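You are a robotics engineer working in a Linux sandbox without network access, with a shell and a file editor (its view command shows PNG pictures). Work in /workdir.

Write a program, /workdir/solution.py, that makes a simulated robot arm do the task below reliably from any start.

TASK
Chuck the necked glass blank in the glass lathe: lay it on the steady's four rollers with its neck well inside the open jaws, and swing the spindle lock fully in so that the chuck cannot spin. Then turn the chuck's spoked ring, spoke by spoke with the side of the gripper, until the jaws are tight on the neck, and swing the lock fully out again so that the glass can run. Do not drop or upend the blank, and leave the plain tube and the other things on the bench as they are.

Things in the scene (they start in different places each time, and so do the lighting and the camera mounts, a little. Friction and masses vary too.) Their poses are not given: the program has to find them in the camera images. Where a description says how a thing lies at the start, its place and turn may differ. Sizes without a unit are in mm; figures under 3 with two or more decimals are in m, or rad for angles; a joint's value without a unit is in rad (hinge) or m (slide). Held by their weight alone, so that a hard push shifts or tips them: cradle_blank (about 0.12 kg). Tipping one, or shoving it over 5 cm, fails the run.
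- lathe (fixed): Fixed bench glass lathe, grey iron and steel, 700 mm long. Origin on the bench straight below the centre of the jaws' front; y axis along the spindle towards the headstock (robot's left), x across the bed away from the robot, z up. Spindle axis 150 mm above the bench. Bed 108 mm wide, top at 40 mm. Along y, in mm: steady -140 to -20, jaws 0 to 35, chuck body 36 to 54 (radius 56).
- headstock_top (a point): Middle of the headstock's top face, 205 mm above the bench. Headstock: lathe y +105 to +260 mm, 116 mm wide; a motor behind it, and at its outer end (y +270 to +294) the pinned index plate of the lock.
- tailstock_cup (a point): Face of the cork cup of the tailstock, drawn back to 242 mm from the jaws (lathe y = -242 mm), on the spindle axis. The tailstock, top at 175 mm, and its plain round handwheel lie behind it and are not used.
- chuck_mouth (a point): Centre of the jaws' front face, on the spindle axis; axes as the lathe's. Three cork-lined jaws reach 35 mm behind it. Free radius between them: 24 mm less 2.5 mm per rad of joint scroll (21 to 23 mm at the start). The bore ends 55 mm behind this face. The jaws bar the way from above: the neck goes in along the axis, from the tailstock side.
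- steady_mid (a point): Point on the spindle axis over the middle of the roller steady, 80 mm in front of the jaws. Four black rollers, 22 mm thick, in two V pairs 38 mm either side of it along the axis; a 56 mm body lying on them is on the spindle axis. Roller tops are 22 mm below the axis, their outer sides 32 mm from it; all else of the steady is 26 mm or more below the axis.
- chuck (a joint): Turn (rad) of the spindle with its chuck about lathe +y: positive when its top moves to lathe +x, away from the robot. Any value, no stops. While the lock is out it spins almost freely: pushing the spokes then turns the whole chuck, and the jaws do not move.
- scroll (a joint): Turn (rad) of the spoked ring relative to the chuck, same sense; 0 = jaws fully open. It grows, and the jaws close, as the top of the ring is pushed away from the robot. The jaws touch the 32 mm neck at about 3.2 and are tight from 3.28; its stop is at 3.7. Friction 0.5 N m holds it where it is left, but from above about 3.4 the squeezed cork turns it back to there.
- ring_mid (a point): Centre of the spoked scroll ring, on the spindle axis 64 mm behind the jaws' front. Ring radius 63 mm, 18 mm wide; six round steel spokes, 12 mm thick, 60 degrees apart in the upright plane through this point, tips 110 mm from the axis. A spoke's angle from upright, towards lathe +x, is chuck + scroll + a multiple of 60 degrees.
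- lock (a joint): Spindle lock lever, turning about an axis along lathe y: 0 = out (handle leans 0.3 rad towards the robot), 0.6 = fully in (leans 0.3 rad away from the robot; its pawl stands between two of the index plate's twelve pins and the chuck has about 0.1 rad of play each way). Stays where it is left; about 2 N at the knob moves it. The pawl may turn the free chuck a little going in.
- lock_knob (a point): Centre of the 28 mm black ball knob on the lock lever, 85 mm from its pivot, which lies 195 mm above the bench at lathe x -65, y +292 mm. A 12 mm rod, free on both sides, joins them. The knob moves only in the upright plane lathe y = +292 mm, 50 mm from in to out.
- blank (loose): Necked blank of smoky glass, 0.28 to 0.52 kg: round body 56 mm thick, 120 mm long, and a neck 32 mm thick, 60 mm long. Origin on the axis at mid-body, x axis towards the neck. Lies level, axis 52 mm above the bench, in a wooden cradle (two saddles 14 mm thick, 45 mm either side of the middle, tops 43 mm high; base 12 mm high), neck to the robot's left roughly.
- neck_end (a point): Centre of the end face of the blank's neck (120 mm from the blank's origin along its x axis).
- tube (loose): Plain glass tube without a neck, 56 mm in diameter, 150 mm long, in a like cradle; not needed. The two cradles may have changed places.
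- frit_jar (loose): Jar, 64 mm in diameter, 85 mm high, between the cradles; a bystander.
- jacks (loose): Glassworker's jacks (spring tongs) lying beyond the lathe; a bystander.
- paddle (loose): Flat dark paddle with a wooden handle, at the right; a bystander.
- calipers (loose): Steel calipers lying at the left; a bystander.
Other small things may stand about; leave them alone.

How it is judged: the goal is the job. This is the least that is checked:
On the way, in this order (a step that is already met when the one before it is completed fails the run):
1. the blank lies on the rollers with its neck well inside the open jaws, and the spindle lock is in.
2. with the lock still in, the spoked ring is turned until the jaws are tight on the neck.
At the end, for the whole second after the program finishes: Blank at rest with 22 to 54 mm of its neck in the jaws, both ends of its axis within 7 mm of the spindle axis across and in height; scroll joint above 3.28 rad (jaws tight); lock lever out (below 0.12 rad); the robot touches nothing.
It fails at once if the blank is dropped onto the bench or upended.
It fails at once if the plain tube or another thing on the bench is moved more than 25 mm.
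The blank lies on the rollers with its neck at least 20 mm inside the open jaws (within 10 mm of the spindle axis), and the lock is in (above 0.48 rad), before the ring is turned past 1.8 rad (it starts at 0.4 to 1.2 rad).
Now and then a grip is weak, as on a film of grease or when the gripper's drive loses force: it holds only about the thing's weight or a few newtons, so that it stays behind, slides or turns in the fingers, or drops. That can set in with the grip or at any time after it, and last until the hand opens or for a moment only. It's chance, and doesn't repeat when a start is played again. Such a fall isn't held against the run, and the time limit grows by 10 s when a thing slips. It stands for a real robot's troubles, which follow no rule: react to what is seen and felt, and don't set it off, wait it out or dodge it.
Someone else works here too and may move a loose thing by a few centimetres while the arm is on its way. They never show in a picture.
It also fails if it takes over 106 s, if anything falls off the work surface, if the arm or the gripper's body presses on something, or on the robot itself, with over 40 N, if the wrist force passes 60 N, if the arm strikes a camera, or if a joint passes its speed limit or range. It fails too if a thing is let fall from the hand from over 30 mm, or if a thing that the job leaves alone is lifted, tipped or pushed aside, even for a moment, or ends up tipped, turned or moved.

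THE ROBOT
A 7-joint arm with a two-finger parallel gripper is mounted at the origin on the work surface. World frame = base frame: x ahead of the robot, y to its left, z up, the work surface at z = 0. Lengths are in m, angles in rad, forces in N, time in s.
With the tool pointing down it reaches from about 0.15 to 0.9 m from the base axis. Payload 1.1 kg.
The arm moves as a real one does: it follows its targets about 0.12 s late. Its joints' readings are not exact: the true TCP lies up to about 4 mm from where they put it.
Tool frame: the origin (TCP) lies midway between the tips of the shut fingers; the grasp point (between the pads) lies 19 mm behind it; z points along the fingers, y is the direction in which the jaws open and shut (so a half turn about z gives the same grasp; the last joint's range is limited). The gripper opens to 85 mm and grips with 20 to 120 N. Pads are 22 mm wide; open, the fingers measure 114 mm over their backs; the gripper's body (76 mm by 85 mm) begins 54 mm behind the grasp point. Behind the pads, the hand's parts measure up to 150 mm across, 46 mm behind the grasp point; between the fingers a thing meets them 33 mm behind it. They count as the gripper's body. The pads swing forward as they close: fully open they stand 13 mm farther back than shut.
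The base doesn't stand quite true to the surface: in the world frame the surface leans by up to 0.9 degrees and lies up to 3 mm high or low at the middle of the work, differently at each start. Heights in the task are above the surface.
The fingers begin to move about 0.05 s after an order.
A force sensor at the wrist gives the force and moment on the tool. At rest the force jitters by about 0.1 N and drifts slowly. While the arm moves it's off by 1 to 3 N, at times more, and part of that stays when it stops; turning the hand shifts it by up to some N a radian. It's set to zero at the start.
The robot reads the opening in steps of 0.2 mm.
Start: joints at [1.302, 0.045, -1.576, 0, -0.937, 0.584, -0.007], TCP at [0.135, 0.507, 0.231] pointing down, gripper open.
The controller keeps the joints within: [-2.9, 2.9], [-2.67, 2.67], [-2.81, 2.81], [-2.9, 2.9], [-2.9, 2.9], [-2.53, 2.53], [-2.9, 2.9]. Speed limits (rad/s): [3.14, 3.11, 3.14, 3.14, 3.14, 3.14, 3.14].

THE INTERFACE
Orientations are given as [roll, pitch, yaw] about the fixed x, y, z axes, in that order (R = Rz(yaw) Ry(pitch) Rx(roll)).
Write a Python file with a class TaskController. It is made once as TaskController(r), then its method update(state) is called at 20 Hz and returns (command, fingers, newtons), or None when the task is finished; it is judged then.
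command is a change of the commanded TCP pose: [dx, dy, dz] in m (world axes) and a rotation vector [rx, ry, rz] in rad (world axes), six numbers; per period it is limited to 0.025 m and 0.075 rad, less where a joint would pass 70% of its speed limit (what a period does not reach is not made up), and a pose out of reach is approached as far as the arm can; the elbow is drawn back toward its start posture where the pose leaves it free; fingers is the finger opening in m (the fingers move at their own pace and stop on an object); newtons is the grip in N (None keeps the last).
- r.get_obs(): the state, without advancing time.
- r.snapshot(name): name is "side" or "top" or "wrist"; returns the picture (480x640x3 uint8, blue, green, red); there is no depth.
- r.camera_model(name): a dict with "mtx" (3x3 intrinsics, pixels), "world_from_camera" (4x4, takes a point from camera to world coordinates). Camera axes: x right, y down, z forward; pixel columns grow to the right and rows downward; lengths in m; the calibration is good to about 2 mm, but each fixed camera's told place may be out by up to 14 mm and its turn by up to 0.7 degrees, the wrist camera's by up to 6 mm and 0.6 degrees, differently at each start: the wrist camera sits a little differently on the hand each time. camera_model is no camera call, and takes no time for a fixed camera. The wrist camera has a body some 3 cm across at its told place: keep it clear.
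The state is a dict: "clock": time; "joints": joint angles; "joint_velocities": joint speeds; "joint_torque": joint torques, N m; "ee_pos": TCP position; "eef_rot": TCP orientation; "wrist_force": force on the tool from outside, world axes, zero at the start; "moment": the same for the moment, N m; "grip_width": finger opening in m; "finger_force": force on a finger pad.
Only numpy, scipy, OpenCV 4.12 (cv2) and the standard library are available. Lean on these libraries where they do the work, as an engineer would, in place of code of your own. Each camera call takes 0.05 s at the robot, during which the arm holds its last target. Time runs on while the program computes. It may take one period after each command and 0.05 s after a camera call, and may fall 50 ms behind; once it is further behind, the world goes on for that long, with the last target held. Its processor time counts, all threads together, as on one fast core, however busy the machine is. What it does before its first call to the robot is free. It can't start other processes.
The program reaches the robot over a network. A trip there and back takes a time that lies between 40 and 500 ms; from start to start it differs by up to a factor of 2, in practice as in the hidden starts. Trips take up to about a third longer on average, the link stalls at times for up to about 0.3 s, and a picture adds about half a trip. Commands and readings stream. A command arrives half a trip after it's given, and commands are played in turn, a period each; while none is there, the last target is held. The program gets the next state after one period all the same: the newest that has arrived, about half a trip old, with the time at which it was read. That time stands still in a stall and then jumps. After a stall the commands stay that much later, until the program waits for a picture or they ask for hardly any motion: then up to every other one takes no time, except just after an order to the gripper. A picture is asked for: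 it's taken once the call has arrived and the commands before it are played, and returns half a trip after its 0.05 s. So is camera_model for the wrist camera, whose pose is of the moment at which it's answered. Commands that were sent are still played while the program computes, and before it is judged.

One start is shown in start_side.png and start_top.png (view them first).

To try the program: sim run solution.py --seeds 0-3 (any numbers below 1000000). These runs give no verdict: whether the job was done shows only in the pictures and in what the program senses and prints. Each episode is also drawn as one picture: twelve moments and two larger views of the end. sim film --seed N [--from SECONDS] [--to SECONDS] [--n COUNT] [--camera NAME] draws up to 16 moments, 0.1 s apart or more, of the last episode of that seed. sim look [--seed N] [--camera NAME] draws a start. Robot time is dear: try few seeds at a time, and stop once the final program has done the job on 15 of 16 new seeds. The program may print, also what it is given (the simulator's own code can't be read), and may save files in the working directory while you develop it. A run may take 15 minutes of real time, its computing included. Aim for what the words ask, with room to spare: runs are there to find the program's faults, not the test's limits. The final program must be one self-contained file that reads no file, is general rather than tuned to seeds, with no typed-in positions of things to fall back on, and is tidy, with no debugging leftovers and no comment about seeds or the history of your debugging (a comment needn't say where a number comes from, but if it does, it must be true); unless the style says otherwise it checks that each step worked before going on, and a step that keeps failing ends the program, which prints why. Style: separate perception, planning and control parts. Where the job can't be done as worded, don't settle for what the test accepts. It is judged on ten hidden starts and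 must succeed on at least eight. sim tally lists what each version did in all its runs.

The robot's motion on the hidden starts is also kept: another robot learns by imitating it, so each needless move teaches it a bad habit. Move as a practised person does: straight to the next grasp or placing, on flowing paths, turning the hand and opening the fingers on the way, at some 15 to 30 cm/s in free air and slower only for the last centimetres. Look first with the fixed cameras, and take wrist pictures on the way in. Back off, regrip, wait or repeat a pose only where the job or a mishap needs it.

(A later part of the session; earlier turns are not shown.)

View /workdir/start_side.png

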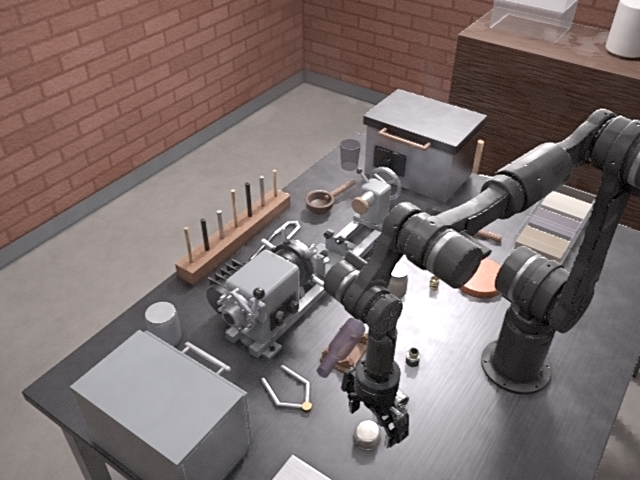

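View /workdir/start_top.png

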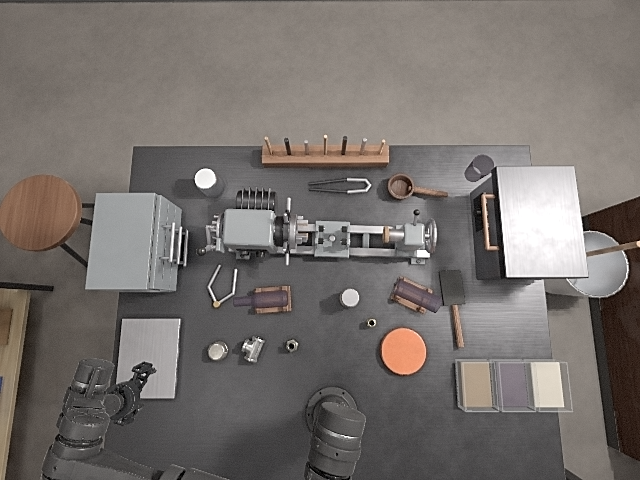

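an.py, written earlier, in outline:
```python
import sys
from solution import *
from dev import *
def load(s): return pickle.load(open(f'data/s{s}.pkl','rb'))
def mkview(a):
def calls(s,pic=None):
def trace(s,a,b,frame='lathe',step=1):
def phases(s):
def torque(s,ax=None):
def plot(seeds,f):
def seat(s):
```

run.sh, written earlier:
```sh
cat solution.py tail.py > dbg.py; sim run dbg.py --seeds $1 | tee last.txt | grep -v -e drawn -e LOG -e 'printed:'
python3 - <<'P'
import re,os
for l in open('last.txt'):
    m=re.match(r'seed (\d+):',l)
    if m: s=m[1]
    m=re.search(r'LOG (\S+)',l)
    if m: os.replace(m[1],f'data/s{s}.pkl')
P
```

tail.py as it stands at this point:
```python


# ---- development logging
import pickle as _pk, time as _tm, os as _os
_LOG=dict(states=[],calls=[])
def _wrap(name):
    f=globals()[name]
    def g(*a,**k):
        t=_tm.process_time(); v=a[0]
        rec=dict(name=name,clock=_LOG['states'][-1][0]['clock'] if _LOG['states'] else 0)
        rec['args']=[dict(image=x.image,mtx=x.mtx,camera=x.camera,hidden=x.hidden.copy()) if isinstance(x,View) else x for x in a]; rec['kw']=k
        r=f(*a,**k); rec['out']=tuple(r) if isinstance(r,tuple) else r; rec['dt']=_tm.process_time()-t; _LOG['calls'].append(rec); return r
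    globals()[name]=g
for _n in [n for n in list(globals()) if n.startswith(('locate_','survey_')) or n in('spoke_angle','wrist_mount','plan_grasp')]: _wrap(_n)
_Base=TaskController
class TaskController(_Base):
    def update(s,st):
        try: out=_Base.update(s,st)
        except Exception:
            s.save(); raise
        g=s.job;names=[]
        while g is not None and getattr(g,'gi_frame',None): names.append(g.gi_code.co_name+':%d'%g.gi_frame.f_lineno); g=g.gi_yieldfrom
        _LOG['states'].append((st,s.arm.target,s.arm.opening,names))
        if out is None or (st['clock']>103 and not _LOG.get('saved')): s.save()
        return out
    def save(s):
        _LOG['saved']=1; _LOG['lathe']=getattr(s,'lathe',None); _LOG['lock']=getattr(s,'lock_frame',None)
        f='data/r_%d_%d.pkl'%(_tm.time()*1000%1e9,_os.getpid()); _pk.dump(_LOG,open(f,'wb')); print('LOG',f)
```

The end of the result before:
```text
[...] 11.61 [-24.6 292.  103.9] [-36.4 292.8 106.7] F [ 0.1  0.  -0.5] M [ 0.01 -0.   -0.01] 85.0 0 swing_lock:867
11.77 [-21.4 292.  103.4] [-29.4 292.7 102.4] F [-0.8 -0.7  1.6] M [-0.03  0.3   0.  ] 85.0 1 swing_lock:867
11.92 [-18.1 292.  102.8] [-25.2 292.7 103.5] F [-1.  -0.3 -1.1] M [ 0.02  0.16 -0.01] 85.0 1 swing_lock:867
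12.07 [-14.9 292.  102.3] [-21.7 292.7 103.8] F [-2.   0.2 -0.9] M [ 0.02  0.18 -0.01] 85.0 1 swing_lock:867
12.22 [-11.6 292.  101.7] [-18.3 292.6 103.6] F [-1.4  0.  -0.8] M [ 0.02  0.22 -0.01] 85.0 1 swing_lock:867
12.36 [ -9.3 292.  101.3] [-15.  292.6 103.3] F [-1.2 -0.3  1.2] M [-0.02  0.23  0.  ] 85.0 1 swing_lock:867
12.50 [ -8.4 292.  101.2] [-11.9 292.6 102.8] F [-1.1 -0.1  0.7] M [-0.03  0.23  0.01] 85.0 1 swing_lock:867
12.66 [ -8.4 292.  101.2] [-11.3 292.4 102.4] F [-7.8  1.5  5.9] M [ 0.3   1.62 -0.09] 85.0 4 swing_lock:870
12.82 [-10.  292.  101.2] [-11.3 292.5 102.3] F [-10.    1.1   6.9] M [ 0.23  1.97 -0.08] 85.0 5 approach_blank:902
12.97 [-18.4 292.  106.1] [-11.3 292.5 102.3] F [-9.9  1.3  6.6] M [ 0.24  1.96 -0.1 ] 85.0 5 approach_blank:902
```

```bash
cd /workdir; python3 - <<'E'
t=open('tail.py').read()
t=t.replace("        _LOG['states'].append(","""        if out is not None and _os.path.exists('inject.txt'):
            where,t0,t1,op=open('inject.txt').read().split()
            if any(n.startswith(where) for n in names) and (s.arm.grip>50) and 'n' not in _LOG: _LOG['n']=0
            if 'n' in _LOG:
                _LOG['n']+=1
                if float(t0)<=_LOG['n']*.05<float(t1): out=(out[0],max(out[1],float(op)),out[2])
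            elif float(t0)<0 and any(n.startswith(where) for n in names): out=(out[0],max(out[1],float(op)),out[2])
        _LOG['states'].append(""")
open('tail.py','w').write(t)
E
echo "pick_up -1 0.5 0.062" > inject.txt; sh run.sh 31;  echo "pick_up 1.3 1.6 0.07" > inject.txt; sh run.sh 29; echo "pick_up 0.9 1.2 0.07" > inject.txt; sh run.sh 27; rm inject.txt; python3 -c "
from an import *
for s in(31,29,27): calls(s,'a%d.png'%s);phases(s)
plot([40,46,41,42,43,44,45,47],'b.png')"
```

View /workdir/b.png

```text
seed 31: ran (37.77 s, 1.23 s of it while the program computed)
  peaks (forces smoothed over 0.04 s; joint_speed as a share of its limit): {'wrist_N': 14.49, 'joint_speed': 0.48}
    Mishap: the blank slipped out of the fingers.
    Done: the blank is chucked and the lock is out.
1 run
seed 29: ran (51.03 s, 3.67 s of it while the program computed)
  peaks (forces smoothed over 0.04 s; joint_speed as a share of its limit): {'wrist_N': 20.34, 'joint_speed': 0.38}
    Mishap: the blank slipped out of the fingers.
    Mishap: the blank is not where it was seen.
    Mishap: the blank is not where it was seen.
    Done: the blank is chucked and the lock is out.
1 run
seed 27: ran (47.0 s, 1.97 s of it while the program computed)
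  peaks (forces smoothed over 0.04 s; joint_speed as a share of its limit): {'wrist_N': 20.05, 'joint_speed': 0.29}
    Mishap: the blank slipped out of the fingers.
    Done: the blank is chucked and the lock is out.
1 run
survey_lathe [612.78   4.39 150.     0.     0.    -0.76] 0 0.12
survey_blank [465. 210.  52.   0.   0.  90.] 0.85 0.21
wrist_mount [  76.36   16.14 -142.75  -13.78  -14.2    88.84] 0 0.06
locate_knob 3.1 [506.56 296.9  277.07  -0.     0.    -0.76] delta [-19.96  -0.92   0.87  -0.     0.     0.  ] 0.95 0.02
locate_lying_blank 8.2 [448.52 202.66  48.44   0.03  -0.03  86.93] delta [-6.68 -3.49 -4.43 -0.   -0.04 -3.07] 0.94 0.08
locate_lying_blank 12.0 [449.12 203.15  48.6   -0.05   0.05  86.99] delta [ 0.53 -0.58  0.16  0.    0.11  0.06] 0.96 0.26
locate_lying_blank 13.0 [448.28 202.12  48.76  -0.05   0.06  87.03] delta [-1.08  0.78  0.16  0.    0.    0.04] 0.96 0.23
locate_lying_blank 13.7 [448.22 201.68  49.09  -0.05   0.05  87.03] delta [-0.44  0.05  0.33  0.   -0.   -0.  ] 0.95 0.2
locate_held_blank 18.1 [ 490.48 -133.26  220.36   25.31   24.67   86.75] delta [ 0.32  0.17  0.26  0.   -0.11 -0.01] 0.89 0.01
locate_steady 18.1 [594.86   5.23 150.42  -0.12  -0.59  -0.1 ] delta [ 2.02  1.52 -0.45 -0.12 -0.59  0.66] 0.79 0.04
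locate_held_blank 20.8 [595.34 -74.49 149.9   24.44  24.51  87.55] delta [-0.05 -0.17 -0.11  0.    0.02  0.09] 0.81 0.01
locate_spokes 22.8 [596.11  69.52 150.04  -0.02 -23.52  -0.22] delta [  1.13   0.3   -0.26   0.12 -22.93  -0.14] 0.84 0.05
0.0 find_lock:823 | 3.0 wrist_view:789 | 3.1 swing_lock:867 | 5.7 swing_lock:870 | 5.8 approach_blank:902 | 8.1 wrist_view:789 | 8.2 pick_up:919 | 9.7 pick_up:923 | 9.9 pick_up:925 | 10.9 find_again:981 | 11.2 find_again:983 | 12.0 wrist_view:789 | 12.0 approach_blank:902 | 12.9 wrist_view:789 | 13.0 approach_blank:902 | 13.7 wrist_view:789 | 13.8 pick_up:919 | 15.2 pick_up:923 | 15.4 pick_up:925 | 18.1 wrist_view:789 | 18.2 insert:963 | 20.7 wrist_view:789 | 20.8 insert:974 | 21.2 find_spoke:1005 | 22.8 wrist_view:789 | 22.9 push_spokes:1039 | 28.5 settle:711 | 28.6 push_spokes:1039 | 32.2 settle:711 | 32.4 settle:712 | 32.5 swing_lock:867 | 35.3 swing_lock:870 | 35.5 unlock_spindle:847 | 36.2 
survey_lathe [586.41  25.1  150.     0.     0.    -0.92] 0 0.1
survey_blank [420. 205.  52.   0.   0.  90.] 0.87 0.21
wrist_mount [  82.99   19.55 -139.89  -14.14  -14.01   89.41] 0 0.07
locate_knob 2.9 [507.74 329.38 272.39  -0.    -0.    -0.92] delta [ 6.56 10.97 -3.81 -0.   -0.   -0.  ] 0.76 0.03
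locate_lying_blank 7.8 [423.37 210.9   45.78  -0.26   0.26  92.32] delta [-4.96  3.37 -2.4  -0.    0.33  2.32] 0.93 0.07
survey_blank [ 375. -320.   28.    0.    0.  110.] 0.66 0.21
survey_blank None 0.0 0.2
survey_blank None 0.0 0.2
locate_lying_blank 15.5 [ 380.95 -282.56   55.2    -1.12    0.87  100.29] delta [ 33.15 -18.4   27.2    0.06   1.25  -9.71] 0.63 0.2
locate_lying_blank 16.7 [ 379.88 -281.39   56.12   -1.17    0.98  100.23] delta [ 1.33  0.85  0.95 -0.    0.09 -0.06] 0.54 0.19
locate_lying_blank 18.2 [ 381.59 -283.09   55.48   -1.01    0.78  100.35] delta [ 32.43 -18.82  27.48   0.06   1.12  -9.65] 0.62 0.25
locate_lying_blank 19.5 [ 378.79 -281.82   54.53   -0.39    0.33  100.24] delta [ 1.77  2.53 -0.92 -0.   -0.67 -0.12] 0.54 0.26
locate_lying_blank 20.5 [ 380.59 -281.65   55.7    -1.43    1.19  100.35] delta [1.59 0.73 0.25 0.   0.51 0.  ] 0.54 0.3
survey_blank None 0.0 0.21
survey_blank None 0.0 0.2
survey_blank None 0.0 0.21
survey_blank [410.  65.  40.   0.   0.  80.] 0.85 0.2
locate_lying_blank 26.0 [414.37  69.54  27.66   1.81  -2.16  83.14] delta [-6.65  1.23 -8.53  0.   -2.58  3.16] 0.98 0.23
locate_lying_blank 27.1 [412.65  70.63  28.52   2.24  -2.53  83.22] delta [ 0.92  1.83  0.82 -0.   -0.52  0.08] 0.97 0.24
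locate_held_blank 30.8 [ 490.02 -102.19  214.41    6.21    6.28   88.94] delta [-1.23 -0.   -0.92  0.    0.25 -0.03] 0.87 0.02
locate_steady 30.8 [584.03  31.47 149.8   -0.1   -0.05  -1.5 ] delta [-9.04 -4.64  3.61 -0.1  -0.05 -0.58] 0.77 0.05
locate_held_blank 33.4 [581.74 -47.91 149.91   6.28   6.    88.28] delta [-0.03  0.05  0.35  0.   -0.09 -0.07] 0.79 0.01
locate_spokes 35.4 [588.15  97.04 149.38   0.1   25.48  -1.66] delta [ 2.4   1.65 -0.31 -0.14 25.53 -0.16] 0.8 0.06
0.0 find_lock:823 | 2.8 wrist_view:789 | 3.0 swing_lock:867 | 5.4 swing_lock:870 | 5.5 approach_blank:902 | 7.7 wrist_view:789 | 7.8 pick_up:919 | 9.2 pick_up:923 | 9.4 pick_up:925 | 11.5 find_again:981 | 11.8 find_again:989 | 12.6 wrist_view:789 | 12.7 approach_blank:902 | 15.4 wrist_view:789 | 15.5 approach_blank:902 | 16.6 wrist_view:789 | 16.7 find_again:981 | 17.4 find_again:983 | 18.2 wrist_view:789 | 18.3 approach_blank:902 | 19.5 wrist_view:789 | 19.6 find_again:981 | 20.4 find_again:983 | 20.5 wrist_view:789 | 20.6 find_again:989 | 22.2 wrist_view:789 | 22.4 find_again:995 | 23.4 approach_blank:902 | 25.9 wrist_view:789 | 26.0 approach_blank:902 | 27.1 wrist_view:789 | 27.2 pick_up:919 | 28.6 pick_up:923 | 28.8 pick_up:925 | 30.8 wrist_view:789 | 30.9 insert:963 | 33.3 wrist_view:789 | 33.4 insert:974 | 33.8 find_spoke:1005 | 35.3 wrist_view:789 | 35.4 push_spokes:1039 | 41.8 settle:711 | 42.0 settle:712 | 42.1 push_spokes:1039 | 45.6 settle:711 | 45.8 swing_lock:867 | 48.7 swing_lock:870 | 48.9 unlock_spindle:847 | 49.6 
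survey_lathe [639.99 -40.29 150.     0.     0.    -2.68] 0 0.11
survey_blank [405. 215.  52.   0.   0.  80.] 0.87 0.2
wrist_mount [  79.43   17.17 -145.32  -13.85  -14.2    89.23] 0 0.06
locate_knob 3.5 [546.96 257.61 274.5    0.    -0.    -2.68] delta [-16.73   1.23  -1.7    0.    -0.     0.  ] 0.85 0.02
locate_lying_blank 8.7 [395.13 221.54  49.38  -0.04   0.05  80.77] delta [ 5.63 -5.89 -0.91 -0.    0.06  0.77] 0.9 0.08
survey_blank None 0.0 0.21
survey_blank None 0.0 0.21
survey_blank None 0.0 0.21
survey_blank None 0.0 0.22
survey_blank [405. 190.  40.   0.   0.  80.] 0.87 0.21
locate_lying_blank 20.2 [396.63 201.88  46.21  -6.2    7.39  79.4 ] delta [11.16 -6.45  7.92 -0.    8.9  -0.43] 0.9 0.26
locate_lying_blank 21.6 [395.69 200.13  47.42  -6.26   7.51  79.3 ] delta [-2.06  0.61  0.9   0.    0.12 -0.1 ] 0.85 0.26
locate_held_blank 26.0 [ 516.25 -172.67  217.32   -0.03    0.     87.5 ] delta [-0.35 -0.03 -0.65 -0.    0.09  0.12] 0.85 0.01
locate_steady 26.0 [628.96 -33.02 150.8    0.08  -0.3   -1.48] delta [ 5.38  5.52  2.5   0.09 -0.3   1.19] 0.81 0.04
locate_held_blank 28.8 [ 626.77 -112.16  150.09   -0.06   -0.53   88.52] delta [ 0.08  0.01  0.03  0.   -0.12 -0.  ] 0.72 0.01
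locate_spokes 30.9 [632.02  29.91 150.5   -0.16 -29.11  -1.57] delta [  1.42  -1.01  -0.4    0.13 -28.81  -0.09] 0.8 0.06
0.0 find_lock:823 | 3.4 wrist_view:789 | 3.5 swing_lock:867 | 6.3 swing_lock:870 | 6.5 approach_blank:902 | 8.7 wrist_view:789 | 8.8 pick_up:919 | 10.2 pick_up:923 | 10.4 pick_up:925 | 12.0 find_again:981 | 12.3 find_again:989 | 13.2 wrist_view:789 | 13.3 find_again:995 | 17.4 approach_blank:902 | 20.2 wrist_view:789 | 20.3 approach_blank:902 | 21.5 wrist_view:789 | 21.6 pick_up:919 | 23.1 pick_up:923 | 23.3 pick_up:925 | 25.9 wrist_view:789 | 26.0 insert:963 | 28.7 wrist_view:789 | 28.8 insert:974 | 29.3 find_spoke:1005 | 30.8 wrist_view:789 | 30.9 push_spokes:1039 | 37.2 settle:711 | 37.4 settle:712 | 37.8 push_spokes:1039 | 41.4 settle:711 | 41.6 settle:712 | 41.7 swing_lock:867 | 44.5 swing_lock:870 | 44.8 unlock_spindle:847 | 45.5
```

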